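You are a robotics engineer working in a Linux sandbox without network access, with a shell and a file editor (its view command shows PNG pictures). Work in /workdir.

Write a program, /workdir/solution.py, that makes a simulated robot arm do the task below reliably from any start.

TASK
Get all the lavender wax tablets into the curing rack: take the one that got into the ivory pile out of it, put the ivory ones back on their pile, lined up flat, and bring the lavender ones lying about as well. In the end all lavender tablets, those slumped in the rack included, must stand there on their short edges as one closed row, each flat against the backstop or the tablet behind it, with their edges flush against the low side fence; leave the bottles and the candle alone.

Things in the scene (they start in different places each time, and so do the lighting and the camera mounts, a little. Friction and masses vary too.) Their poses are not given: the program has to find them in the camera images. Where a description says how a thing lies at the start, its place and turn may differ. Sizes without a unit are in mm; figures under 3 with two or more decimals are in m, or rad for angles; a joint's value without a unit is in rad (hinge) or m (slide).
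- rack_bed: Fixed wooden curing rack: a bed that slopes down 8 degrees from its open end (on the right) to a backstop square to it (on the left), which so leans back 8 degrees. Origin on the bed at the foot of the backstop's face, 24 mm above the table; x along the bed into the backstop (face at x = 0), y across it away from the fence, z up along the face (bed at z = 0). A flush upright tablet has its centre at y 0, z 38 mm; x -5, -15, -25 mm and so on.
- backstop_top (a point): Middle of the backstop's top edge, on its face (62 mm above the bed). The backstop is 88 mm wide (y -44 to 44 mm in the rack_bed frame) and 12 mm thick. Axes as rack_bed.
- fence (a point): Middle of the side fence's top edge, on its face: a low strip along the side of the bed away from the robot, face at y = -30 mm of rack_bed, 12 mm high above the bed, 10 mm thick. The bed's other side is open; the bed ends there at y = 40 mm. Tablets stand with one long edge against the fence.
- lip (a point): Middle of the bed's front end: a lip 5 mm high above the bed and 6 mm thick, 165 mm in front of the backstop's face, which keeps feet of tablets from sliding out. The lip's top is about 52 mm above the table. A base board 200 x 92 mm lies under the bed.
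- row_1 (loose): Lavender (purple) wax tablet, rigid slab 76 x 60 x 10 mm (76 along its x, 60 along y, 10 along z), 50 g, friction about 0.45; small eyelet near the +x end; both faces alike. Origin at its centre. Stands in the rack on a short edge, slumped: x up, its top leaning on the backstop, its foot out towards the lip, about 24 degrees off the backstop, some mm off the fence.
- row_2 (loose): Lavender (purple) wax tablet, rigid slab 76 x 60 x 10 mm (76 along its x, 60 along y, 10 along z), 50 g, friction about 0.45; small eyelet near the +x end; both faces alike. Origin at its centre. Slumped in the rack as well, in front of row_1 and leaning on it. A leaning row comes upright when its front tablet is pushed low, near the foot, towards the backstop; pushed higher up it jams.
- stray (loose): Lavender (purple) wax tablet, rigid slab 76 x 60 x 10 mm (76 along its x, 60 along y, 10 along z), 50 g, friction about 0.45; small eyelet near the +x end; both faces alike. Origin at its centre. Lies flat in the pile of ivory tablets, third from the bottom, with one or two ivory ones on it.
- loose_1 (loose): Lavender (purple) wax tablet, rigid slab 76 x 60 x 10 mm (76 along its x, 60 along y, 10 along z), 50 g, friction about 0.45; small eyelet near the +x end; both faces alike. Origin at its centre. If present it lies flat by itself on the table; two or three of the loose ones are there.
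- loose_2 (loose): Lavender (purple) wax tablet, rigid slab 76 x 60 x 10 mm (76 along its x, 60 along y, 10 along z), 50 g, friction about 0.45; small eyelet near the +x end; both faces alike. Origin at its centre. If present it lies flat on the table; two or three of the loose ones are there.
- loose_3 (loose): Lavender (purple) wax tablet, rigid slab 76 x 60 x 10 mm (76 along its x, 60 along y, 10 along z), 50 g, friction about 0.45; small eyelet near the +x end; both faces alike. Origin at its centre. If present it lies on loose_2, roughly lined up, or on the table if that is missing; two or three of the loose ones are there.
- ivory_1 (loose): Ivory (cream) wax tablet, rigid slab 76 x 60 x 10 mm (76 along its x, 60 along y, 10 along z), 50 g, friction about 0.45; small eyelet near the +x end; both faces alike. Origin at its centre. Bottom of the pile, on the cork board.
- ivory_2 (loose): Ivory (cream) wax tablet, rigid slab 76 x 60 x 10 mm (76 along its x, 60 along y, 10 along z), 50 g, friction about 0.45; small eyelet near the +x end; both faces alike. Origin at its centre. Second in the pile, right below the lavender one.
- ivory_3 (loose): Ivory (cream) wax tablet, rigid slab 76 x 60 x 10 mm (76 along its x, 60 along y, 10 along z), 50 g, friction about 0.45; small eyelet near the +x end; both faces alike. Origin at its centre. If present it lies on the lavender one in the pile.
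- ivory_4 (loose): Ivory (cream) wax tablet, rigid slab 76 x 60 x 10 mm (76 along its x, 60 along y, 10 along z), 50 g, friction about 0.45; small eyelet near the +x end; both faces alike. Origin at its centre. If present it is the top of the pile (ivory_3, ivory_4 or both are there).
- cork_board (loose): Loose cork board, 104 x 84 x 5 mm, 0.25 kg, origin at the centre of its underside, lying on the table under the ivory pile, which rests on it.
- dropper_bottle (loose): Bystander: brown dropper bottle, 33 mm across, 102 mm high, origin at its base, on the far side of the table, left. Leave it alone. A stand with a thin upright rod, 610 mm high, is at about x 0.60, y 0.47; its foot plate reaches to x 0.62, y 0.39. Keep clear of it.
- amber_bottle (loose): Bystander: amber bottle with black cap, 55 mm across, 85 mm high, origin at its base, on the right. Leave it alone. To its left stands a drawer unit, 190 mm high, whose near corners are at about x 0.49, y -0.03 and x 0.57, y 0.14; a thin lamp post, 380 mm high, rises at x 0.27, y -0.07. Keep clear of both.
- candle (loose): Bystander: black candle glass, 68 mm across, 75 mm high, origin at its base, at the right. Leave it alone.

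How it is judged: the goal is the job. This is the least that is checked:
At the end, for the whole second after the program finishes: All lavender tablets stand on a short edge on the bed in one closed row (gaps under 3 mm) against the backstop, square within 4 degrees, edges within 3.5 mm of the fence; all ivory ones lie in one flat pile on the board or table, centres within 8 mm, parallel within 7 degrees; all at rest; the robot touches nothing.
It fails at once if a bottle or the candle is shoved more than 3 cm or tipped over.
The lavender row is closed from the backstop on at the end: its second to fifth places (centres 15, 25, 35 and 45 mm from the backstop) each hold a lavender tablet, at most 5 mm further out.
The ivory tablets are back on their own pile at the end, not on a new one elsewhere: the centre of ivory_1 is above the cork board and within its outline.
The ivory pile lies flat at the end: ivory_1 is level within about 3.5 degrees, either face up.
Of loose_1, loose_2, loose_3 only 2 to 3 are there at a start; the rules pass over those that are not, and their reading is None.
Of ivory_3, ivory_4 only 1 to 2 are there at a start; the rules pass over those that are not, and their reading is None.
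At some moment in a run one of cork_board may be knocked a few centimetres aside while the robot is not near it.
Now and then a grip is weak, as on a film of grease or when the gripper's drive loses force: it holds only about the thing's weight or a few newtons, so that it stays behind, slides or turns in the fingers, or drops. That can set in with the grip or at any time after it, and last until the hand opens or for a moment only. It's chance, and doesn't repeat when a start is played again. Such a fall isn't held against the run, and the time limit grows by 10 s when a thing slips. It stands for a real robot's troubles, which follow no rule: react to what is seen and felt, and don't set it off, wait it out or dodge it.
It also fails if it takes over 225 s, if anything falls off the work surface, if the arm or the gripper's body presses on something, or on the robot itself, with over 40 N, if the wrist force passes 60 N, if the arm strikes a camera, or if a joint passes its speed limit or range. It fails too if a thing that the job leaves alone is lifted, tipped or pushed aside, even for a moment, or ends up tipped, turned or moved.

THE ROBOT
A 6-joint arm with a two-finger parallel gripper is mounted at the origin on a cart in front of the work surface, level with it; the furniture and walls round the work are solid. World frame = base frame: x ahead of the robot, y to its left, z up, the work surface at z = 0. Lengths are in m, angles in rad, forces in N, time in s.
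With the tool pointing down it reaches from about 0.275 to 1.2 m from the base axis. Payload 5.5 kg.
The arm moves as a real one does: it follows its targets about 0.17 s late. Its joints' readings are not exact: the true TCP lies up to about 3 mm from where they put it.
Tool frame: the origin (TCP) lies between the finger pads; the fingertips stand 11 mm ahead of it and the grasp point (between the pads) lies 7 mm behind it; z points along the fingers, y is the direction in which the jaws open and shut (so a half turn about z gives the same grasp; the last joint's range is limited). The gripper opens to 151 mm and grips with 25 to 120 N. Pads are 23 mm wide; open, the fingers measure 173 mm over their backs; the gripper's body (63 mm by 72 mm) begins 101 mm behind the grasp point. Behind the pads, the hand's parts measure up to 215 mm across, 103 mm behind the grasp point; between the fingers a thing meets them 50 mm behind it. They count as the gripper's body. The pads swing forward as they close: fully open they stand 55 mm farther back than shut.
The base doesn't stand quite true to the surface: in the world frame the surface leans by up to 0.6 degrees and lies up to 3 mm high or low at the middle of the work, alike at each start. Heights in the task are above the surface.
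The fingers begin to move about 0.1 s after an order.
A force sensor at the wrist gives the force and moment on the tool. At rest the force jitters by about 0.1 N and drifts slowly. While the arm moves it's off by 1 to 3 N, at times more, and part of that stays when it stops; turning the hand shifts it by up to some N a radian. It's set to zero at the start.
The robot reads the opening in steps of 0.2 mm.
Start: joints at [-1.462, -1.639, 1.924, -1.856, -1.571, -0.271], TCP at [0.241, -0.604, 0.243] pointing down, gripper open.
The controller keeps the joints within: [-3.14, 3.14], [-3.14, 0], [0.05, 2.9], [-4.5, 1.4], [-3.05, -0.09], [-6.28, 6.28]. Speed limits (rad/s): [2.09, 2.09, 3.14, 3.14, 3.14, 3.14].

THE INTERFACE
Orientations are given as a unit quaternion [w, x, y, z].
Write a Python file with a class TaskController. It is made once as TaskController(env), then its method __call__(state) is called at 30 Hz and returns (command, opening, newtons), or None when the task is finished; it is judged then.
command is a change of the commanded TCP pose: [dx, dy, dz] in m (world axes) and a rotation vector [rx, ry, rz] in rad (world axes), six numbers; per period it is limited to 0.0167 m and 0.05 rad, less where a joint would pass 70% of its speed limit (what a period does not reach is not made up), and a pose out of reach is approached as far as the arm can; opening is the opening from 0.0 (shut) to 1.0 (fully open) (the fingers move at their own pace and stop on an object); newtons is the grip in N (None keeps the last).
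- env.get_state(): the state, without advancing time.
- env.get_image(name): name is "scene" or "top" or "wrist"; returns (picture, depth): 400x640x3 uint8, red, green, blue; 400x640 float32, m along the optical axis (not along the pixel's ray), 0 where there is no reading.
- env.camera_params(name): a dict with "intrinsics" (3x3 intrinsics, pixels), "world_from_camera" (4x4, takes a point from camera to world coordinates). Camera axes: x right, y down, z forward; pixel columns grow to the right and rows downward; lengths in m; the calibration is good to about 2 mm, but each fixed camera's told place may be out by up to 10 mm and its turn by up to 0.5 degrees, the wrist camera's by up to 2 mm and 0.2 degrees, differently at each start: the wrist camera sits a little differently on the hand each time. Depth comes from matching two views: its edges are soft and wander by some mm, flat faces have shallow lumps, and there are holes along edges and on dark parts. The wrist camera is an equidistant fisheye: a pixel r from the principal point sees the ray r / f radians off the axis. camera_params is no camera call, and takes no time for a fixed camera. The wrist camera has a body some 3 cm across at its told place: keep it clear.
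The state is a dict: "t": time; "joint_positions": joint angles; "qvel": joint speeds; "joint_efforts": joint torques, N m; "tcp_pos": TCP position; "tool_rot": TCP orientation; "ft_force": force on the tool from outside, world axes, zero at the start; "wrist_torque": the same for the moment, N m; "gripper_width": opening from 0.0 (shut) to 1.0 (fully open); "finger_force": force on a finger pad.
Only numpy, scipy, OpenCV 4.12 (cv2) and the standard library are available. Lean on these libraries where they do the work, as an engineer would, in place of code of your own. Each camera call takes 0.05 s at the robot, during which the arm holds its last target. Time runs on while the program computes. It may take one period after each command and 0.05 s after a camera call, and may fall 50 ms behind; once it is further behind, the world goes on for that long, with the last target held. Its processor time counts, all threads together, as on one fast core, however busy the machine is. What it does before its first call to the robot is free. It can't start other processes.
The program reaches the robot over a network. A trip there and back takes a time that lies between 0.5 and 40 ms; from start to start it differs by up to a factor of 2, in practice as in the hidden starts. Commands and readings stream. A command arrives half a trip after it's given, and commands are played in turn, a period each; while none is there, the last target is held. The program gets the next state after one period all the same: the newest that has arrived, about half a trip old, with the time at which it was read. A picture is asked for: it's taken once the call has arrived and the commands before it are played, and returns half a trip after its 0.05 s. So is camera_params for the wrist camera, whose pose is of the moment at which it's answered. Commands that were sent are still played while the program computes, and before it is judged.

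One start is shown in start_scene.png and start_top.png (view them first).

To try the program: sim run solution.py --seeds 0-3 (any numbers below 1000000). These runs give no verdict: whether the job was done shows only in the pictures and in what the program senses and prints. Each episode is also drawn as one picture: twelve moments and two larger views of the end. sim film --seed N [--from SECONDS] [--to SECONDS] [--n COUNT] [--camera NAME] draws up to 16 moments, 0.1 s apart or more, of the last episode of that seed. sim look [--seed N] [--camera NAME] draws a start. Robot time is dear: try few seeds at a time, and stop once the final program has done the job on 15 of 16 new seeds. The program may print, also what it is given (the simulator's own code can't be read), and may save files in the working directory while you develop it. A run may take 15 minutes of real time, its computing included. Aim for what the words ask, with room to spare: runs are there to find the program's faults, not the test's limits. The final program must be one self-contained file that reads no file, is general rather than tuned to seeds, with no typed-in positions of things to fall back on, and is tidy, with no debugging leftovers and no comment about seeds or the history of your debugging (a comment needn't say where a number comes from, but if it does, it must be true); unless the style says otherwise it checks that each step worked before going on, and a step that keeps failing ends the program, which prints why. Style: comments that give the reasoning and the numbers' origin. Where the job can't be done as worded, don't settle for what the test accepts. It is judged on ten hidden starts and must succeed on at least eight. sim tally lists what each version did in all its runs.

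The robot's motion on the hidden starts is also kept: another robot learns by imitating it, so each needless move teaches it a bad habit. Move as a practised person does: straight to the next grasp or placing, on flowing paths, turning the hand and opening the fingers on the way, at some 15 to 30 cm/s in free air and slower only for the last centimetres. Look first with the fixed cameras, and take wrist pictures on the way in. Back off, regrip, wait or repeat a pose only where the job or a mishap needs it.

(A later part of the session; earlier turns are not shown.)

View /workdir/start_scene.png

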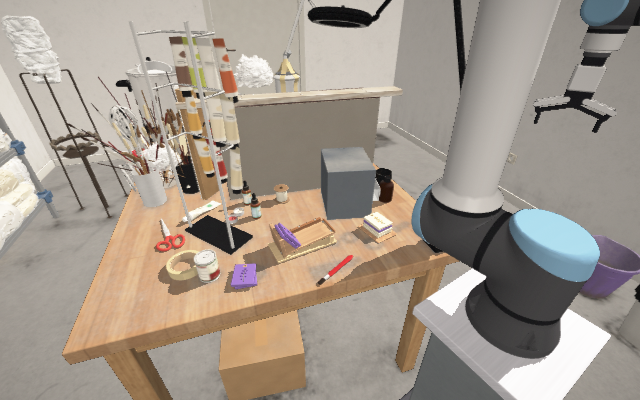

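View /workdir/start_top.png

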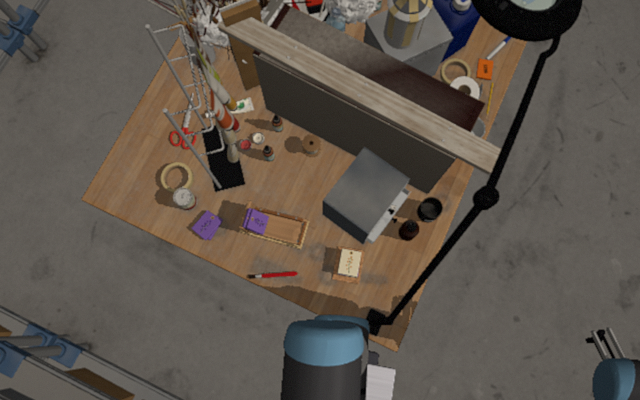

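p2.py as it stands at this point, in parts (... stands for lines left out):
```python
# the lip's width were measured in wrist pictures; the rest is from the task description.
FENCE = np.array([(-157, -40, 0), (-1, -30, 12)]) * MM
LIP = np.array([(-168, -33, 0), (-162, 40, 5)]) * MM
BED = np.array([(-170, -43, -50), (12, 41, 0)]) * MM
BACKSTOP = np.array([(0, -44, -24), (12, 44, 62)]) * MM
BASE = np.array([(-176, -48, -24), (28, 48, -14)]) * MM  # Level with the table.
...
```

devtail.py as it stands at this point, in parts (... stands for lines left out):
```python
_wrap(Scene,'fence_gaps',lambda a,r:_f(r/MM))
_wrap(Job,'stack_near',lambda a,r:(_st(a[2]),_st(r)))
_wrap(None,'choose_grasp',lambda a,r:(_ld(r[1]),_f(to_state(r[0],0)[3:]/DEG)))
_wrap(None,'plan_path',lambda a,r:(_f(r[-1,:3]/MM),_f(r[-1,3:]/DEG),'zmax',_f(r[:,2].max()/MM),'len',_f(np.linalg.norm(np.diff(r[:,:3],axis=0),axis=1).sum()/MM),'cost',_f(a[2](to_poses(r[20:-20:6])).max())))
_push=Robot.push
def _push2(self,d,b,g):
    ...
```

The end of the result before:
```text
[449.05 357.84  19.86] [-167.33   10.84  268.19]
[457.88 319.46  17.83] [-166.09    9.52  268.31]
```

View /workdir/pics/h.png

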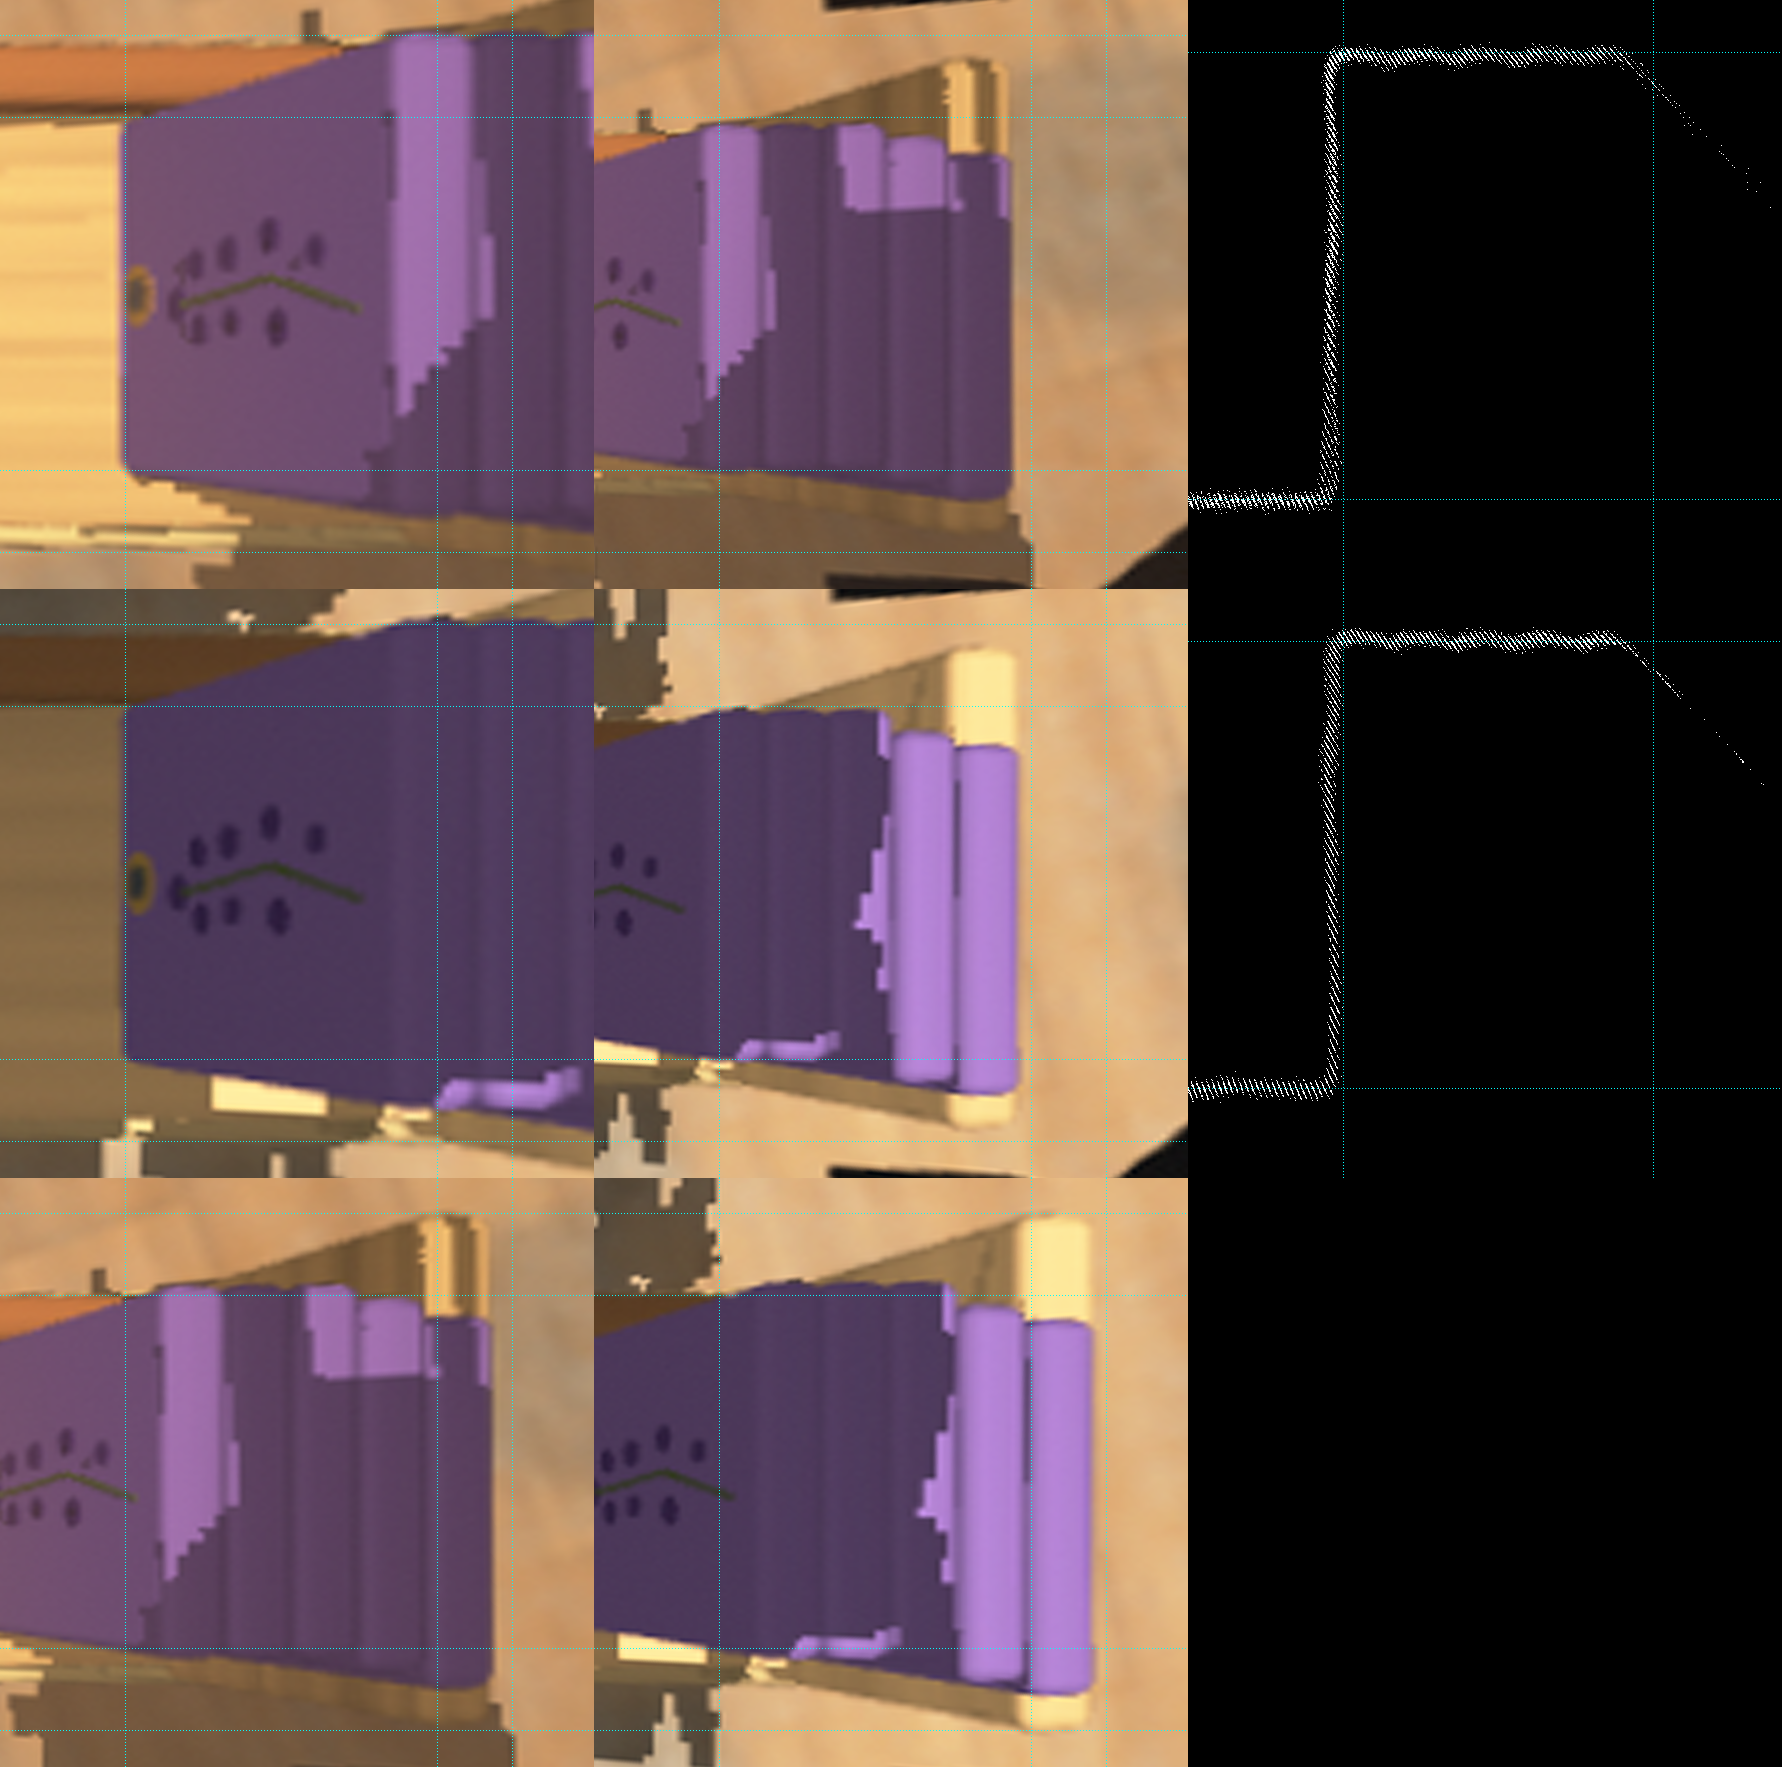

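```bash
cd /workdir; cat > ed.py <<'E'
class Ed:
    def __init__(s): s.t=open('/workdir/solution.py').read()
    def r(s,a,b):
        assert s.t.count(a)==1,(s.t.count(a),a); s.t=s.t.replace(a,b)
    def between(s,a,b,new):
        assert s.t.count(a)==1,(s.t.count(a),a); i=s.t.index(a);j=s.t.index(b,i); s.t=s.t[:i]+new+s.t[j:]
    def w(s): open('/workdir/solution.py','w').write(s.t)
E
python3 - <<'E'
from ed import *
e=Ed()
e.r("(-171, -33, 0), (-165, 40, 5)","(-169, -33, 0), (-163, 40, 5)");e.r("(-172, -43, -50)","(-170, -43, -50)")
e.r("(-157, -40, 0), (-3, -30, 12)","(-156, -40, 0), (-1, -30, 12)")
e.r("BELOW_STRAY = 2\n","BELOW_STRAY, SLUMPED = 2, 2\n")
e.r("FURNITURE = [DRAWERS,","""# The slanted arm together with all that lies beyond it, as seen from the work.
PAST_LAMP = [box_in(frame_on((0.275, -0.075, 0.38), unit(np.array([0.205, -0.068, 0.41])), (0.315, 0.949, 0)),
                    (-0.3, -0.05, 0), (0.01, 0.05, 0.46))]
FURNITURE = [DRAWERS,""")
e.between("def crowding(","def spline_basis",'''def crowding(poses, opening, boxes, load=None, room=ROOM_AT_WORK, margin=0.0, over_lamp=False):
    """What each pose costs for being near things, in seconds of detour worth taking to
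    avoid it; BLOCKED or more if it has less than the least room plus `margin`.

    The lamp's slanted arm hangs over one end of the table, and the wrist cannot reach a
    pile there without getting into it. The task bars only the post, so the slanted arm
    merely has a price, except on the swing `over_lamp` from the start."""
    _, arm, arm_radii, reachable = arm_at(poses)
    fingers, rest = hand_spheres(opening)
    if load is not None:
        fingers = np.vstack([fingers, load.spheres()])
    spheres = np.vstack([fingers, rest])
    hand = (poses[:, :3, :3] @ spheres[:, :3].T + poses[:, :3, 3:]).transpose(0, 2, 1)
    furniture = FURNITURE + (LAMP_ARM if over_lamp else [])
    hand_gaps = gap_to(boxes + furniture, hand) - spheres[:, 3]
    gaps = np.column_stack([hand_gaps[:, :len(fingers)].min(1), hand_gaps[:, len(fingers):].min(1),
                            (gap_to(furniture + [SHELVING], arm) - arm_radii).min(1)])
    lack = np.maximum(room[:, 1] + np.outer(margin, [1, 1, 0.5]) - gaps, 0) / (room[:, 1] - room[:, 0])
    cost = 1.5 * (lack ** 2).sum(1) + BLOCKED * ((lack > 1).any(1) | ~reachable)
    if not over_lamp:
        cost += np.clip(1 - (gap_to(PAST_LAMP, arm) - arm_radii).min(1) / (15 * MM), 0, 1.5)
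    return cost


''')
e.between("    basis = spline_basis(count, np.linspace(span","    lifts = np.r_",'''    free_part = span * (len(head) > 1), 1 - span * (len(tail) > 1)
    sparse = spline_basis(count, np.linspace(*free_part, int(np.clip(8 + 16 * duration, 12, 60))))
    dense = spline_basis(count, np.linspace(*free_part, 200))

    def judge(vias, basis=sparse):
        ends = [np.broadcast_to(end, (len(vias), *np.shape(end))) for end in (head, tail)]
        paths = basis @ np.concatenate([ends[0], vias, ends[1]], axis=1)
        # At speed the lagging arm cuts corners, so away from the ends it needs more room.
        from_ends = np.minimum(*(np.linalg.norm(paths[..., :3] - paths[:, [end], :3], axis=-1) for end in (0, -1)))
        margin = np.clip(0.15 * (from_ends - 0.03), 0, 9 * MM)
        cost = cost_of(to_poses(paths).reshape(-1, 4, 4), margin.ravel()).reshape(len(vias), -1)
        return step_times(paths).sum(1) + cost.mean(1) + 0.5 * cost.max(1), cost

''')
e.between("        # A hand that is hemmed in to begin","        # Most of the noise",'''        if generation >= 5 or (excess < 0.15 and costs[0].max() < BLOCKED):
            blocked = judge(vias[:1], dense)[1][0] >= BLOCKED
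            # A hand that is hemmed in to begin with may still leave.
            if not blocked[min(blocked.argmin(), 40):].any():
                return spline_basis(count, np.linspace(0, 1, 160)) @ np.vstack([head, vias[0], tail])
            scores[0] += BLOCKED / 4
''')
e.r("for generation in range(12):","for generation in range(14):")
e.r("way_in=None, lamp_cost=1.0)","way_in=None, over_lamp=False)")
e.r("""lambda poses: crowding(
            poses, width, boxes, self.load, ROOM_ON_WAY, lamp_cost)""","""lambda poses, margin: crowding(
            poses, width, boxes, self.load, ROOM_ON_WAY, margin, over_lamp)""")
e.r("lamp_cost=BLOCKED / 2","over_lamp=True")
e.r("for x in (-11.5, 0, 11.5) for dy","for x in (-12, 0, 12) for dy");e.r("(x, y + 5, z - dz, 5.5) for x in (-6, 6)","(x, y + 5, z - dz, 5.5) for x in (-7.5, 7.5)")
e.r("np.arange(14, 39, 3)","np.arange(14, 36, 3)");e.r("/ (7 * DEG)) ** 2","/ (5 * DEG)) ** 2")
e.r("stay 1.5 mm in front","stay 0.8 mm in front");e.r("overhang - 1.5 * MM","overhang - 0.8 * MM")
e.r("detour = 15.0","detour = 12.0");e.r("robot.load.span != WIDTH or costs.min() >= 10","robot.load.span != WIDTH or costs.min() >= BLOCKED");e.r("if costs.min() >= 10:","if costs.min() >= BLOCKED:")
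e.r("-THICK * first - 3.5 * MM - HALF_PAD","scene.row_front + THICK * (len(gaps) - first) - 4.5 * MM - HALF_PAD")
e.r("stroke - MM, 1.8 * MM","stroke - 2 * MM, 4 * MM");e.r("else (0.009, 6)","else (0.009, 5)")
e.r("""        stroke = -scene.row_count() * THICK - start
""","""        stroke = -(self.totals[0] - scene.outside_row()) * THICK - start
""")
e.r("stroke - 4 * MM, 28 * MM","stroke - 3 * MM, 27 * MM")
e.between("    def counts(self):","    def guess_stack",'''    def outside_row(self):
        return (not self.pile_cleared) + sum(stack.level for stack in self.loose if stack.lavender)

    def counts(self):
        """The numbers of lavender and of ivory tablets that are accounted for."""
        ivory = self.pile.level - (not self.pile_cleared) + sum(
            stack.level for stack in self.loose if not stack.lavender)
        return self.row_count() + self.outside_row(), ivory

''')
e.r("self.totals = scene.counts()","self.totals = (SLUMPED + scene.outside_row(), scene.counts()[1])")
e.r("""        if robot.opening < LENGTH and robot.way_out is not None and robot.opening > 0:
            robot.opening = robot.width + 4 * MM
""","""        elif (yield from self.find_left_behind()):
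            return
""")
e.r('''    def look_at(self, expected''','''    def find_left_behind(self):
        """After a slip right at the grasp, a look from just above will do if the stack is whole."""
        robot, scene = self.robot, self.scene
        taken, self.taken = self.taken, None
        if taken is None or np.linalg.norm(robot.goal[:3] - taken.grasp[:3, 3]) > 0.07:
            return False
        robot.way_out = None
        yield from robot.travel(backed(taken.grasp, LOOK_BACK), scene.boxes(), taken.opening)
        seen = yield from self.look_at(taken.stack, 0.55, 0.03)
        if seen is None or (seen.level, seen.lavender) != (taken.stack.level, taken.stack.lavender):
            return False
        seen.on_stray = taken.stack.on_stray
        if taken.from_pile:
            scene.pile = seen
        else:
            scene.loose = [stack for stack in scene.loose if stack is not taken.rest] + [seen]
        self.in_sight = seen
        return True

    def look_at(self, expected''')
e.r("        if load.lavender:\n            yield from self.put_in_rack()","        self.taken = Taken(stack, rest, from_pile, pose, opening)\n        if load.lavender:\n            yield from self.put_in_rack()")
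e.r("        yield from robot.let_go(load.span)\n        robot.way_out = -pose","        self.taken = None\n        yield from robot.let_go(load.span)\n        robot.way_out = -pose")
e.r("        self.row_done = False\n\n    def run","        self.taken = None\n        self.row_done = False\n\n    def run")
e.r("def straight_in(",'Taken = namedtuple("Taken", "stack rest from_pile grasp opening")\n\n\ndef straight_in(')
e.w()
s=open('devtail.py').read().replace("a[2](to_poses(r[20:-20:6]))","a[2](to_poses(r[20:-20:3]),0.)");open('devtail.py','w').write(s)
E
cat > sm.sh <<'E'
for s in "$@"; do echo == $s; grep -E "push|gaps|see_row|Setback|choose|slid|weak|Error|plan_path.*len', [3-9][0-9][0-9]" runs/s$s/ev.txt | cut -c1-170; done
E
./r.sh 0,2,3,4,5,6; bash sm.sh 0 2 3 4 5 6
```

```text
seed 0: ran (57.73 s, 1.71 s of it while the program computed)
  peaks (forces smoothed over 0.04 s; joint_speed as a share of its limit): {'wrist_N': 14.18, 'joint_speed': 0.42}
  printed:
    /workdir/runs/124737
    Setback at 41 s: the ivory did not come to lie on the pile.
    Setback at 55 s: found no free path.
    Setback at 55 s: found no free path.
    Setback at 55 s: found no free path.
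    Setback at 55 s: found no free path.
    Setback at 55 s: found no free path.
    Setback at 55 s: found no free path.
    Setback at 55 s: found no free path.
    Setback at 55 s: found no free path.
    Stopped: the steps keep failing.
seed 2: ran (84.28 s, 0.71 s of it while the program computed)
  peaks (forces smoothed over 0.04 s; joint_speed as a share of its limit): {'wrist_N': 14.72, 'joint_speed': 0.44}
  printed:
    /workdir/runs/130680
    Setback at 28 s: found no free path.
    Setback at 33 s: part of the load stayed behind or fell.
    Setback at 33 s: found no free path.
    Done.
seed 3: ran (56.39 s, 0.27 s of it while the program computed)
  peaks (forces smoothed over 0.04 s; joint_speed as a share of its limit): {'wrist_N': 10.28, 'joint_speed': 0.54}
  printed:
    /workdir/runs/119821
    Done.
seed 4: ran (88.96 s, 1.03 s of it while the program computed)
  peaks (forces smoothed over 0.04 s; joint_speed as a share of its limit): {'wrist_N': 12.62, 'joint_speed': 0.43}
  printed:
    /workdir/runs/113747
    The load has slid by 4 mm and turned by 0 degrees.
    The load has slid by 3 mm and turned by 6 degrees.
    Setback at 43 s: part of the load stayed behind or fell.
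    The load has slid by 5 mm and turned by 1 degrees.
    Setback at 87 s: there is no room to push the row.
    Setback at 87 s: found no free path.
    Setback at 87 s: found no free path.
    Setback at 87 s: found no free path.
    Setback at 87 s: found no free path.
    Setback at 87 s: found no free path.
    Setback at 87 s: found no free path.
    Setback at 87 s: found no free path.
    Stopped: the steps keep failing.
seed 5: ran (63.07 s, 0.82 s of it while the program computed)
  peaks (forces smoothed over 0.04 s; joint_speed as a share of its limit): {'wrist_N': 9.02, 'joint_speed': 0.48}
  printed:
    /workdir/runs/115926
    Setback at 30 s: the load is not where it was put.
    Setback at 34 s: a tablet is not where it was.
    Setback at 38 s: a tablet is not where it was.
    Setback at 42 s: a tablet is not where it was.
    Setback at 46 s: a tablet is not where it was.
    Setback at 50 s: a tablet is not where it was.
    Setback at 54 s: a tablet is not where it was.
    Setback at 58 s: a tablet is not where it was.
    Setback at 62 s: a tablet is not where it was.
    Stopped: the steps keep failing.
seed 6: ran (38.91 s, 1.12 s of it while the program computed)
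  peaks (forces smoothed over 0.04 s; joint_speed as a share of its limit): {'wrist_N': 10.17, 'joint_speed': 0.38}
  printed:
    /workdir/runs/106047
    Setback at 37 s: found no free path.
    Setback at 37 s: found no free path.
    Setback at 37 s: found no free path.
    Setback at 37 s: found no free path.
    Setback at 37 s: found no free path.
    Setback at 37 s: found no free path.
    Setback at 37 s: found no free path.
    Setback at 37 s: found no free path.
    Setback at 37 s: found no free path.
    Stopped: the steps keep failing.
seed 0 drawn, picture: /workdir/pics/film_51_0.png
seed 2 drawn, picture: /workdir/pics/film_51_2.png
seed 3 drawn, picture: /workdir/pics/film_51_3.png
seed 4 drawn, picture: /workdir/pics/film_51_4.png
seed 5 drawn, picture: /workdir/pics/film_51_5.png
seed 6 drawn, picture: /workdir/pics/film_51_6.png
6 run
== 0
5.9 see_row [11ms] (True, 27.4, -54.5, 2)
5.9 choose_grasp [299ms] (([-5.8, 0.0, 4.7], 25.0, 1, 0.06), [-17.0, 18.6, -138.3])
7.8 choose_grasp [183ms] (([-5.8, 0.0, 4.7], 25.0, 1, 0.06), [-17.1, 18.6, -138.1])
12.2 see_row [12ms] (True, 28.5, -66.6, 3)
12.2 choose_grasp [139ms] (([-15.8, 0.0, 0.6], 20.0, 1, 0.06), [-19.4, 6.0, -107.7])
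14.1 choose_grasp [267ms] (([-7.0, -0.0, 4.5], 30.0, 1, 0.06), [-29.2, 8.2, -106.0])
18.6 see_row [11ms] (True, 29.0, -80.1, 4)
18.6 choose_grasp [339ms] (([-5.8, 0.0, 4.7], 25.0, 1, 0.06), [-17.1, 18.6, -138.1])
20.7 choose_grasp [287ms] (([-4.5, 0.0, 4.7], 20.0, 1, 0.06), [-15.9, 12.6, -129.2])
25.3 see_row [7ms] (True, 34.0, -99.5, 5)
25.3 choose_grasp [110ms] (([-3.0, 0.0, -12.8], -30.0, 3, 0.06), [26.6, 13.1, -64.0])
25.3 plan_path [116ms] ([468.3, -110.8, 91.8], [26.6, 13.1, -64.0], 'zmax', 329.4, 'len', 722.2, 'cost', 1.5)
28.8 choose_grasp [94ms] (([-2.3, 0.0, -14.1], -20.0, 3, 0.06), [17.9, 8.1, -65.8])
30.3 plan_path [119ms] ([465.0, 147.5, 38.4], [-20.4, -0.0, 90.0], 'zmax', 186.0, 'len', 476.4, 'cost', 1.7)
35.0 choose_grasp [522ms] (([1.1, 0.0, -4.7], -20.0, 2, 0.06), [-20.4, -0.2, 90.4])
40.8 Setback at 41 s: the ivory did not come to lie on the pile.
40.8 plan_path [115ms] ([613.3, 250.2, 300.0], [0.0, 0.0, -180.0], 'zmax', 467.5, 'len', 733.3, 'cost', 3.5)
44.8 see_row [7ms] (True, 33.7, -99.4, 5)
44.8 choose_grasp [167ms] (([-15.8, 0.0, -3.1], 20.0, 1, 0.076), [3.9, 19.5, 167.5])
44.8 plan_path [29ms] ([379.7, -25.1, 60.8], [3.9, 19.5, -192.5], 'zmax', 300.0, 'len', 437.2, 'cost', 1.5)
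47.1 choose_grasp [350ms] (([-18.0, 0.0, -2.9], 35.0, 1, 0.06), [21.1, 15.3, 125.2])
52.4 choose_grasp [211ms] (([-7.0, -0.0, 4.5], 30.0, 1, 0.06), [23.7, 3.8, 113.7])
53.8 choose_grasp [275ms] (([-5.8, -0.0, 4.7], 25.0, 1, 0.06), [18.0, 9.2, 116.5])
55.1 Setback at 55 s: found no free path.
55.1 Setback at 55 s: found no free path.
55.1 Setback at 55 s: found no free path.
55.1 Setback at 55 s: found no free path.
55.1 Setback at 55 s: found no free path.
55.1 Setback at 55 s: found no free path.
55.1 Setback at 55 s: found no free path.
55.1 Setback at 55 s: found no free path.
== 2
6.6 see_row [8ms] (True, 26.2, -53.2, 2)
6.6 choose_grasp [198ms] (([-17.4, -0.0, -1.5], 30.0, 1, 0.06), [-16.7, -25.2, -33.1])
6.6 plan_path [33ms] ([497.4, 453.5, 58.0], [-16.7, -25.2, -33.1], 'zmax', 300.0, 'len', 371.5, 'cost', 0.0)
9.9 choose_grasp [187ms] (([-3.1, 0.0, 10.7], 50.0, 1, 0.06), [-27.9, -41.7, -33.5])
11.4 plan_path [67ms] ([474.6, 246.4, 111.0], [8.6, -1.8, -101.1], 'zmax', 160.9, 'len', 330.7, 'cost', 0.8)
15.1 see_row [11ms] (True, 27.4, -65.5, 3)
15.1 choose_grasp [187ms] (([-3.1, 0.0, 10.7], 50.0, 1, 0.06), [-27.9, -41.7, -33.5])
15.1 plan_path [59ms] ([464.5, 475.3, 39.4], [-27.9, -41.7, -33.5], 'zmax', 135.6, 'len', 322.9, 'cost', 0.3)
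17.8 choose_grasp [169ms] (([-10.9, 0.0, 1.5], 50.0, 1, 0.06), [-21.0, -45.5, -24.5])
19.2 plan_path [74ms] ([469.4, 229.1, 104.3], [8.6, -1.8, -101.1], 'zmax', 182.2, 'len', 378.9, 'cost', 0.4)
23.8 see_row [15ms] (True, 28.5, -78.4, 4)
23.8 choose_grasp [101ms] (([-1.9, -0.0, -14.8], -15.0, 3, 0.06), [14.6, 1.7, -83.4])
23.8 plan_path [145ms] ([431.2, -97.1, 93.0], [14.6, 1.7, -83.4], 'zmax', 193.8, 'len', 458.1, 'cost', 1.5)
26.4 choose_grasp [87ms] (([-1.9, 0.0, -14.8], -15.0, 3, 0.06), [14.7, 1.2, -85.2])
27.7 Setback at 28 s: found no free path.
27.7 plan_path [217ms] ([583.3, 241.0, 36.6], [7.2, 12.9, -30.0], 'zmax', 339.0, 'len', 761.5, 'cost', 1.7)
32.7 Setback at 33 s: part of the load stayed behind or fell.
32.7 Setback at 33 s: found no free path.
32.7 plan_path [382ms] ([570.7, 181.3, 300.0], [0.0, 0.0, -180.0], 'zmax', 317.3, 'len', 921.8, 'cost', 111.0)
38.0 see_row [8ms] (True, 28.3, -78.5, 4)
38.0 choose_grasp [251ms] (([3.2, 0.0, 4.5], -15.0, 1, 0.06), [14.7, 1.4, -84.5])
38.0 plan_path [27ms] ([451.3, -105.7, 78.2], [14.7, 1.4, -84.5], 'zmax', 494.8, 'len', 714.4, 'cost', 1.5)
41.7 choose_grasp [206ms] (([3.2, -0.0, 4.5], -15.0, 1, 0.06), [14.7, 1.1, -85.6])
42.9 plan_path [71ms] ([463.7, 191.4, 80.4], [72.4, -14.3, -101.1], 'zmax', 248.0, 'len', 506.0, 'cost', 1.7)
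47.5 see_row [7ms] (True, 28.7, -92.4, 5)
47.5 choose_grasp [131ms] (([3.8, 0.0, 13.8], -10.0, 0, 0.06), [9.7, 0.7, -85.6])
47.5 plan_path [165ms] ([448.2, -105.3, 80.5], [9.7, 0.7, -85.6], 'zmax', 296.5, 'len', 599.6, 'cost', 1.9)
50.7 choose_grasp [446ms] (([2.0, 0.0, 4.0], -10.0, 1, 0.06), [5.0, 8.4, -31.5])
50.7 plan_path [128ms] ([590.8, 236.3, 61.8], [5.0, 8.4, -31.5], 'zmax', 309.1, 'len', 650.8, 'cost', 1.5)
54.0 choose_grasp [252ms] (([2.0, 0.0, 4.0], -10.0, 1, 0.06), [4.8, 8.5, -30.6])
55.2 plan_path [170ms] ([381.9, -59.4, 62.3], [9.7, 1.1, -83.1], 'zmax', 234.5, 'len', 576.4, 'cost', 0.2)
59.7 choose_grasp [425ms] (([2.0, 0.0, 4.0], -10.0, 1, 0.06), [4.8, 8.5, -30.6])
59.7 plan_path [107ms] ([591.7, 236.1, 53.2], [4.8, 8.5, -30.6], 'zmax', 317.8, 'len', 732.6, 'cost', 1.6)
63.4 choose_grasp [306ms] (([2.0, 0.0, 4.0], -10.0, 1, 0.06), [4.8, 8.5, -30.5])
64.6 plan_path [257ms] ([381.5, -59.3, 72.6], [9.7, 1.2, -82.8], 'zmax', 293.9, 'len', 653.5, 'cost', 1.5)
69.4 plan_path [76ms] ([465.8, 187.8, 49.0], [5.6, -1.2, -101.1], 'zmax', 202.8, 'len', 463.8, 'cost', 1.7)
73.7 push True brisk 44.4 went 38.9 [0.0, 7.5, 6.7, 5.0, 4.7, 4.7, 6.2, 6.3, 6.4, 5.9, 6.1, 5.8, 6.0, 6.0, 6.1, 5.7, 6.1]
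75.3 see_row [7ms] (True, 6.1, -56.4, 5)
75.3 fence_gaps [0ms] [8.0, 8.0, 5.8, 4.4, 2.4]
77.7 push True brisk 8.4 went 10.1 [0.0, 0.0, -0.2, 0.4, 0.5, 0.5, 0.1, 0.5, 11.3]
79.3 see_row [11ms] (True, 0.3, -49.8, 5)
79.3 fence_gaps [0ms] [8.2, 7.8, 6.2, 4.2, 2.2]
81.5 push True brisk 9.2 went 11.1 [0.0, 0.5, 0.2, 0.7, 1.0, 0.5, 0.7, 0.9, 7.1]
82.9 see_row [7ms] (True, 0.2, -49.7, 5)
82.9 fence_gaps [3ms] [-0.6, 0.4, -0.2, -0.0, 0.2]
== 3
6.6 see_row [8ms] (True, 27.1, -53.5, 2)
6.6 choose_grasp [419ms] (([-8.2, 0.0, 4.0], 35.0, 1, 0.06), [-8.4, -34.2, -13.2])
10.0 choose_grasp [337ms] (([-8.2, 0.0, 4.0], 35.0, 1, 0.06), [-8.8, -34.1, -13.8])
14.6 see_row [11ms] (True, 30.7, -70.6, 3)
14.6 choose_grasp [367ms] (([-8.2, 0.0, 4.0], 35.0, 1, 0.06), [13.4, -32.3, 23.3])
14.6 plan_path [71ms] ([462.8, 438.8, 45.1], [13.4, -32.3, 23.3], 'zmax', 144.0, 'len', 313.8, 'cost', 0.4)
17.9 choose_grasp [327ms] (([-8.2, 0.0, 4.0], 35.0, 1, 0.06), [12.8, -32.5, 22.1])
19.1 plan_path [240ms] ([450.2, 246.7, 103.5], [14.6, -0.8, -92.5], 'zmax', 154.0, 'len', 339.0, 'cost', 0.2)
23.2 see_row [12ms] (True, 33.3, -87.1, 4)
23.2 choose_grasp [109ms] (([-2.0, 0.0, -7.9], 30.0, 2, 0.076), [-29.3, -8.2, -74.3])
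25.3 choose_grasp [112ms] (([-2.0, -0.0, -7.9], 30.0, 2, 0.076), [-29.2, -8.3, -74.1])
26.4 plan_path [143ms] ([595.1, 207.2, 34.8], [-15.4, 25.9, -150.1], 'zmax', 232.6, 'len', 528.3, 'cost', 0.2)
30.7 choose_grasp [366ms] (([-5.8, 0.0, 1.0], 25.0, 1, 0.076), [-12.7, 21.6, -150.5])
37.7 choose_grasp [351ms] (([-9.2, 0.0, 3.4], 40.0, 1, 0.06), [-35.2, -19.9, -60.3])
37.7 plan_path [87ms] ([586.6, 234.1, 45.3], [-35.2, -19.9, -60.3], 'zmax', 134.3, 'len', 419.3, 'cost', 1.7)
41.8 choose_grasp [227ms] (([-9.2, 0.0, 3.4], 40.0, 1, 0.06), [-34.9, -20.4, -59.6])
46.1 see_row [15ms] (True, 34.8, -100.9, 5)
49.9 push True brisk 52.9 went 55.0 [0.0, 0.3, 0.5, 0.2, -0.4, 0.1, 0.5, 0.4, 0.5, 0.2, 0.8, 1.0, 1.2, 0.6, 0.6, 1.5, 1.2, 1.1, 1.0, 0.5, 0.4, 0.7, 0.5, 0.6, 10.3]
51.5 see_row [7ms] (True, -0.2, -48.9, 5)
51.5 fence_gaps [0ms] [6.0, 5.2, 3.2, 1.2, 0.6]
53.6 push True brisk 7.0 went 8.6 [0.0, 0.1, 0.2, 0.7, 0.6, 0.4, 0.7, 7.7]
55.0 see_row [12ms] (True, -0.0, -49.2, 5)
55.0 fence_gaps [0ms] [-0.2, -0.0, 0.2, 0.4, 0.4]
== 4
6.1 see_row [7ms] (True, 26.7, -54.5, 2)
6.1 choose_grasp [125ms] (([0.0, 0.0, -1.3], 0.0, 1, 0.076), [-0.3, -0.1, -129.2])
6.1 plan_path [32ms] ([471.1, 496.9, 59.6], [-0.3, -0.1, -129.2], 'zmax', 300.0, 'len', 351.9, 'cost', 0.0)
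8.3 choose_grasp [138ms] (([-3.1, 0.0, 10.7], 50.0, 1, 0.06), [-31.6, -39.0, -38.8])
11.0 plan_path [31ms] ([473.3, 316.6, 114.5], [8.6, -1.8, -101.2], 'zmax', 179.1, 'len', 310.6, 'cost', 0.5)
13.3 The load has slid by 4 mm and turned by 0 degrees.
15.2 see_row [11ms] (True, 28.7, -68.6, 3)
15.2 choose_grasp [235ms] (([6.8, 0.0, 8.8], 20.0, 1, 0.06), [16.3, -11.2, 56.2])
18.5 choose_grasp [246ms] (([6.8, 0.0, 8.8], 20.0, 1, 0.06), [16.5, -11.0, 57.0])
22.9 The load has slid by 3 mm and turned by 6 degrees.
24.2 see_row [12ms] (True, 34.4, -88.1, 4)
24.2 choose_grasp [163ms] (([1.0, -0.0, -0.4], -5.0, 1, 0.076), [3.6, -3.2, -128.9])
26.2 choose_grasp [128ms] (([1.0, 0.0, -0.4], -5.0, 1, 0.076), [3.2, -3.7, -136.2])
29.7 choose_grasp [342ms] (([-0.0, 0.0, 11.1], 40.0, 1, 0.06), [-20.4, -34.6, -30.3])
32.5 plan_path [59ms] ([464.0, 281.8, 118.3], [15.4, -3.1, -100.9], 'zmax', 183.3, 'len', 353.1, 'cost', 0.2)
36.3 see_row [11ms] (True, 35.4, -101.8, 5)
36.3 choose_grasp [96ms] (([1.9, 0.0, -18.5], 15.0, 3, 0.076), [-12.8, 8.1, -123.1])
38.2 choose_grasp [87ms] (([1.9, -0.0, -18.5], 15.0, 3, 0.076), [-12.8, 8.1, -123.1])
39.5 plan_path [63ms] ([612.5, 193.6, 35.2], [-7.8, 12.9, -150.0], 'zmax', 222.3, 'len', 489.4, 'cost', 0.2)
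43.3 Setback at 43 s: part of the load stayed behind or fell.
43.3 plan_path [27ms] ([558.4, 255.1, 300.0], [0.0, 0.0, -180.0], 'zmax', 300.0, 'len', 312.7, 'cost', 0.0)
45.3 see_row [4ms] (True, 35.7, -103.3, 5)
45.3 choose_grasp [173ms] (([-3.2, 0.0, 0.8], 15.0, 1, 0.076), [-12.5, 8.6, -125.2])
45.3 plan_path [74ms] ([431.6, 81.4, 77.8], [-12.5, 8.6, -125.2], 'zmax', 318.4, 'len', 360.6, 'cost', 0.0)
47.5 choose_grasp [152ms] (([-3.2, -0.0, 0.8], 15.0, 1, 0.076), [-12.9, 8.0, -122.6])
48.7 plan_path [34ms] ([658.5, 302.6, 34.7], [12.7, 7.4, -240.0], 'zmax', 251.9, 'len', 575.4, 'cost', 0.2)
53.8 choose_grasp [389ms] (([-9.2, 0.0, 3.4], 40.0, 1, 0.06), [19.6, -34.8, 29.7])
61.9 plan_path [108ms] ([471.6, 491.2, 39.3], [-20.2, -34.6, -29.9], 'zmax', 168.7, 'len', 315.1, 'cost', 0.0)
65.5 choose_grasp [189ms] (([-10.1, 0.0, 2.5], 45.0, 1, 0.06), [-22.8, -39.0, -30.0])
66.5 plan_path [102ms] ([459.7, 258.8, 111.1], [13.5, -2.7, -101.0], 'zmax', 166.9, 'len', 352.5, 'cost', 0.2)
69.2 The load has slid by 5 mm and turned by 1 degrees.
70.5 see_row [9ms] (True, 37.2, -117.3, 5)
70.5 choose_grasp [119ms] (([-5.8, -0.0, 10.4], 15.0, 0, 0.076), [-12.9, 8.0, -122.6])
72.2 choose_grasp [202ms] (([-3.2, -0.0, 0.8], 15.0, 1, 0.076), [-7.8, 12.9, -149.8])
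72.2 plan_path [126ms] ([623.5, 201.2, 62.4], [-7.8, 12.9, -149.8], 'zmax', 225.4, 'len', 429.5, 'cost', 0.0)
74.5 choose_grasp [144ms] (([-3.2, 0.0, 0.8], 15.0, 1, 0.076), [-7.9, 12.8, -149.3])
75.7 plan_path [85ms] ([460.4, 134.7, 60.4], [-12.4, 8.8, -126.3], 'zmax', 151.7, 'len', 317.8, 'cost', 0.2)
79.3 choose_grasp [243ms] (([-3.2, 0.0, 0.8], 15.0, 1, 0.076), [-7.9, 12.8, -149.3])
79.3 plan_path [95ms] ([623.9, 200.8, 51.2], [-7.9, 12.8, -149.3], 'zmax', 241.8, 'len', 503.5, 'cost', 0.1)
82.0 choose_grasp [142ms] (([-3.2, 0.0, 0.8], 15.0, 1, 0.076), [-7.5, 13.1, -151.2])
83.2 plan_path [75ms] ([461.1, 136.0, 70.2], [-12.3, 8.9, -126.6], 'zmax', 171.5, 'len', 365.3, 'cost', 0.2)
86.9 Setback at 87 s: there is no room to push the row.
86.9 Setback at 87 s: found no free path.
86.9 Setback at 87 s: found no free path.
86.9 Setback at 87 s: found no free path.
86.9 Setback at 87 s: found no free path.
86.9 Setback at 87 s: found no free path.
86.9 Setback at 87 s: found no free path.
86.9 Setback at 87 s: found no free path.
== 5
6.9 see_row [7ms] (True, 26.5, -54.3, 2)
6.9 choose_grasp [426ms] (([-8.2, 0.0, 4.0], 35.0, 1, 0.06), [-11.2, -33.3, -18.1])
10.2 choose_grasp [238ms] (([-8.2, 0.0, 4.0], 35.0, 1, 0.06), [-12.3, -32.9, -20.1])
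14.9 see_row [8ms] (True, 28.5, -67.7, 3)
14.9 choose_grasp [327ms] (([-8.2, 0.0, 4.0], 35.0, 1, 0.06), [13.1, -32.4, 22.5])
18.0 choose_grasp [289ms] (([-9.2, 0.0, 3.4], 40.0, 1, 0.06), [14.4, -37.2, 21.5])
19.3 plan_path [183ms] ([480.3, 274.2, 104.6], [18.5, -2.6, -97.8], 'zmax', 182.7, 'len', 361.9, 'cost', 0.2)
23.8 see_row [11ms] (True, 29.5, -80.8, 4)
23.8 choose_grasp [90ms] (([-0.3, -0.0, -9.6], 10.0, 2, 0.076), [-10.1, -2.1, -78.1])
25.5 choose_grasp [98ms] (([-0.3, 0.0, -9.6], 10.0, 2, 0.076), [-10.1, -2.1, -78.2])
29.9 Setback at 30 s: the load is not where it was put.
32.1 see_row [8ms] (True, 29.7, -81.5, 4)
32.1 choose_grasp [337ms] (([-2.0, 0.0, 4.0], 10.0, 1, 0.06), [4.7, 8.7, 150.1])
33.9 Setback at 34 s: a tablet is not where it was.
33.9 plan_path [151ms] ([572.6, 228.1, 300.0], [0.0, 0.0, -180.0], 'zmax', 312.5, 'len', 330.4, 'cost', 0.1)
35.9 see_row [7ms] (True, 28.7, -80.4, 4)
35.9 choose_grasp [263ms] (([-2.0, 0.0, 4.0], 10.0, 1, 0.06), [4.7, 8.6, 149.9])
37.7 Setback at 38 s: a tablet is not where it was.
37.7 plan_path [134ms] ([572.6, 228.1, 300.0], [0.0, 0.0, -180.0], 'zmax', 332.1, 'len', 366.5, 'cost', 0.0)
39.9 see_row [7ms] (True, 28.7, -80.4, 4)
39.9 choose_grasp [323ms] (([-2.0, 0.0, 4.0], 10.0, 1, 0.06), [4.7, 8.6, 150.0])
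41.8 Setback at 42 s: a tablet is not where it was.
41.8 plan_path [157ms] ([572.6, 228.1, 300.0], [0.0, 0.0, -180.0], 'zmax', 317.7, 'len', 322.7, 'cost', 0.0)
44.0 see_row [7ms] (True, 28.7, -80.3, 4)
44.0 choose_grasp [317ms] (([-2.0, 0.0, 4.0], 10.0, 1, 0.06), [5.3, 8.3, 145.9])
45.8 Setback at 46 s: a tablet is not where it was.
45.8 plan_path [131ms] ([572.6, 228.1, 300.0], [0.0, 0.0, -180.0], 'zmax', 322.4, 'len', 346.1, 'cost', 0.0)
48.0 see_row [8ms] (True, 28.3, -80.1, 4)
48.0 choose_grasp [216ms] (([-2.0, 0.0, 4.0], 10.0, 1, 0.06), [4.7, 8.6, 150.1])
49.8 Setback at 50 s: a tablet is not where it was.
49.8 plan_path [155ms] ([572.6, 228.1, 300.0], [0.0, 0.0, -180.0], 'zmax', 332.0, 'len', 338.1, 'cost', 0.0)
51.9 see_row [7ms] (True, 28.7, -80.4, 4)
51.9 choose_grasp [310ms] (([-2.0, 0.0, 4.0], 10.0, 1, 0.06), [4.8, 8.6, 149.7])
53.8 Setback at 54 s: a tablet is not where it was.
53.8 plan_path [151ms] ([572.6, 228.1, 300.0], [0.0, 0.0, -180.0], 'zmax', 325.2, 'len', 320.1, 'cost', 0.0)
55.9 see_row [7ms] (True, 28.5, -80.3, 4)
55.9 choose_grasp [303ms] (([-2.0, 0.0, 4.0], 10.0, 1, 0.06), [5.3, 8.3, 146.2])
57.7 Setback at 58 s: a tablet is not where it was.
57.7 plan_path [135ms] ([572.6, 228.1, 300.0], [0.0, 0.0, -180.0], 'zmax', 303.2, 'len', 324.8, 'cost', 0.0)
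59.9 see_row [7ms] (True, 28.5, -80.5, 4)
59.9 choose_grasp [251ms] (([-2.0, 0.0, 4.0], 10.0, 1, 0.06), [4.8, 8.6, 149.5])
61.7 Setback at 62 s: a tablet is not where it was.
== 6
6.8 see_row [7ms] (True, 27.2, -55.0, 2)
6.8 choose_grasp [381ms] (([-8.2, 0.0, 4.0], 35.0, 1, 0.06), [28.6, -19.7, 55.8])
6.8 plan_path [114ms] ([472.5, 447.7, 58.9], [28.6, -19.7, 55.8], 'zmax', 300.0, 'len', 391.2, 'cost', 0.0)
11.3 choose_grasp [303ms] (([-8.2, 0.0, 4.0], 35.0, 1, 0.06), [28.1, -20.4, 54.4])
12.5 plan_path [163ms] ([483.4, 266.4, 101.3], [20.5, -2.3, -96.1], 'zmax', 192.6, 'len', 390.7, 'cost', 0.2)
17.0 see_row [7ms] (True, 30.8, -71.6, 3)
17.0 choose_grasp [397ms] (([-9.2, 0.0, 3.4], 40.0, 1, 0.06), [-21.4, -34.0, -31.8])
19.3 choose_grasp [287ms] (([-9.2, 0.0, 3.4], 40.0, 1, 0.06), [-21.9, -33.7, -32.6])
24.0 see_row [7ms] (True, 32.1, -85.3, 4)
24.0 choose_grasp [382ms] (([-8.2, -0.0, 4.0], 35.0, 1, 0.06), [28.1, -20.4, 54.4])
24.0 plan_path [74ms] ([467.8, 449.3, 49.3], [28.1, -20.4, 54.4], 'zmax', 165.3, 'len', 340.6, 'cost', 0.1)
27.4 choose_grasp [357ms] (([-8.2, -0.0, 4.0], 35.0, 1, 0.06), [25.7, -23.4, 48.0])
28.8 plan_path [96ms] ([478.4, 240.9, 106.6], [17.5, -2.0, -96.3], 'zmax', 149.7, 'len', 341.6, 'cost', 0.2)
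33.3 see_row [9ms] (True, 33.2, -98.2, 5)
33.3 choose_grasp [111ms] (([10.4, 0.0, -21.5], -10.0, 3, 0.076), [3.4, 9.2, -22.0])
35.5 choose_grasp [90ms] (([-1.4, -0.0, -19.4], -10.0, 3, 0.076), [3.3, 9.3, -21.5])
36.8 Setback at 37 s: found no free path.
36.8 Setback at 37 s: found no free path.
36.8 Setback at 37 s: found no free path.
36.8 Setback at 37 s: found no free path.
36.8 Setback at 37 s: found no free path.
36.8 Setback at 37 s: found no free path.
36.8 Setback at 37 s: found no free path.
36.8 Setback at 37 s: found no free path.
36.8 Setback at 37 s: found no free path.
```

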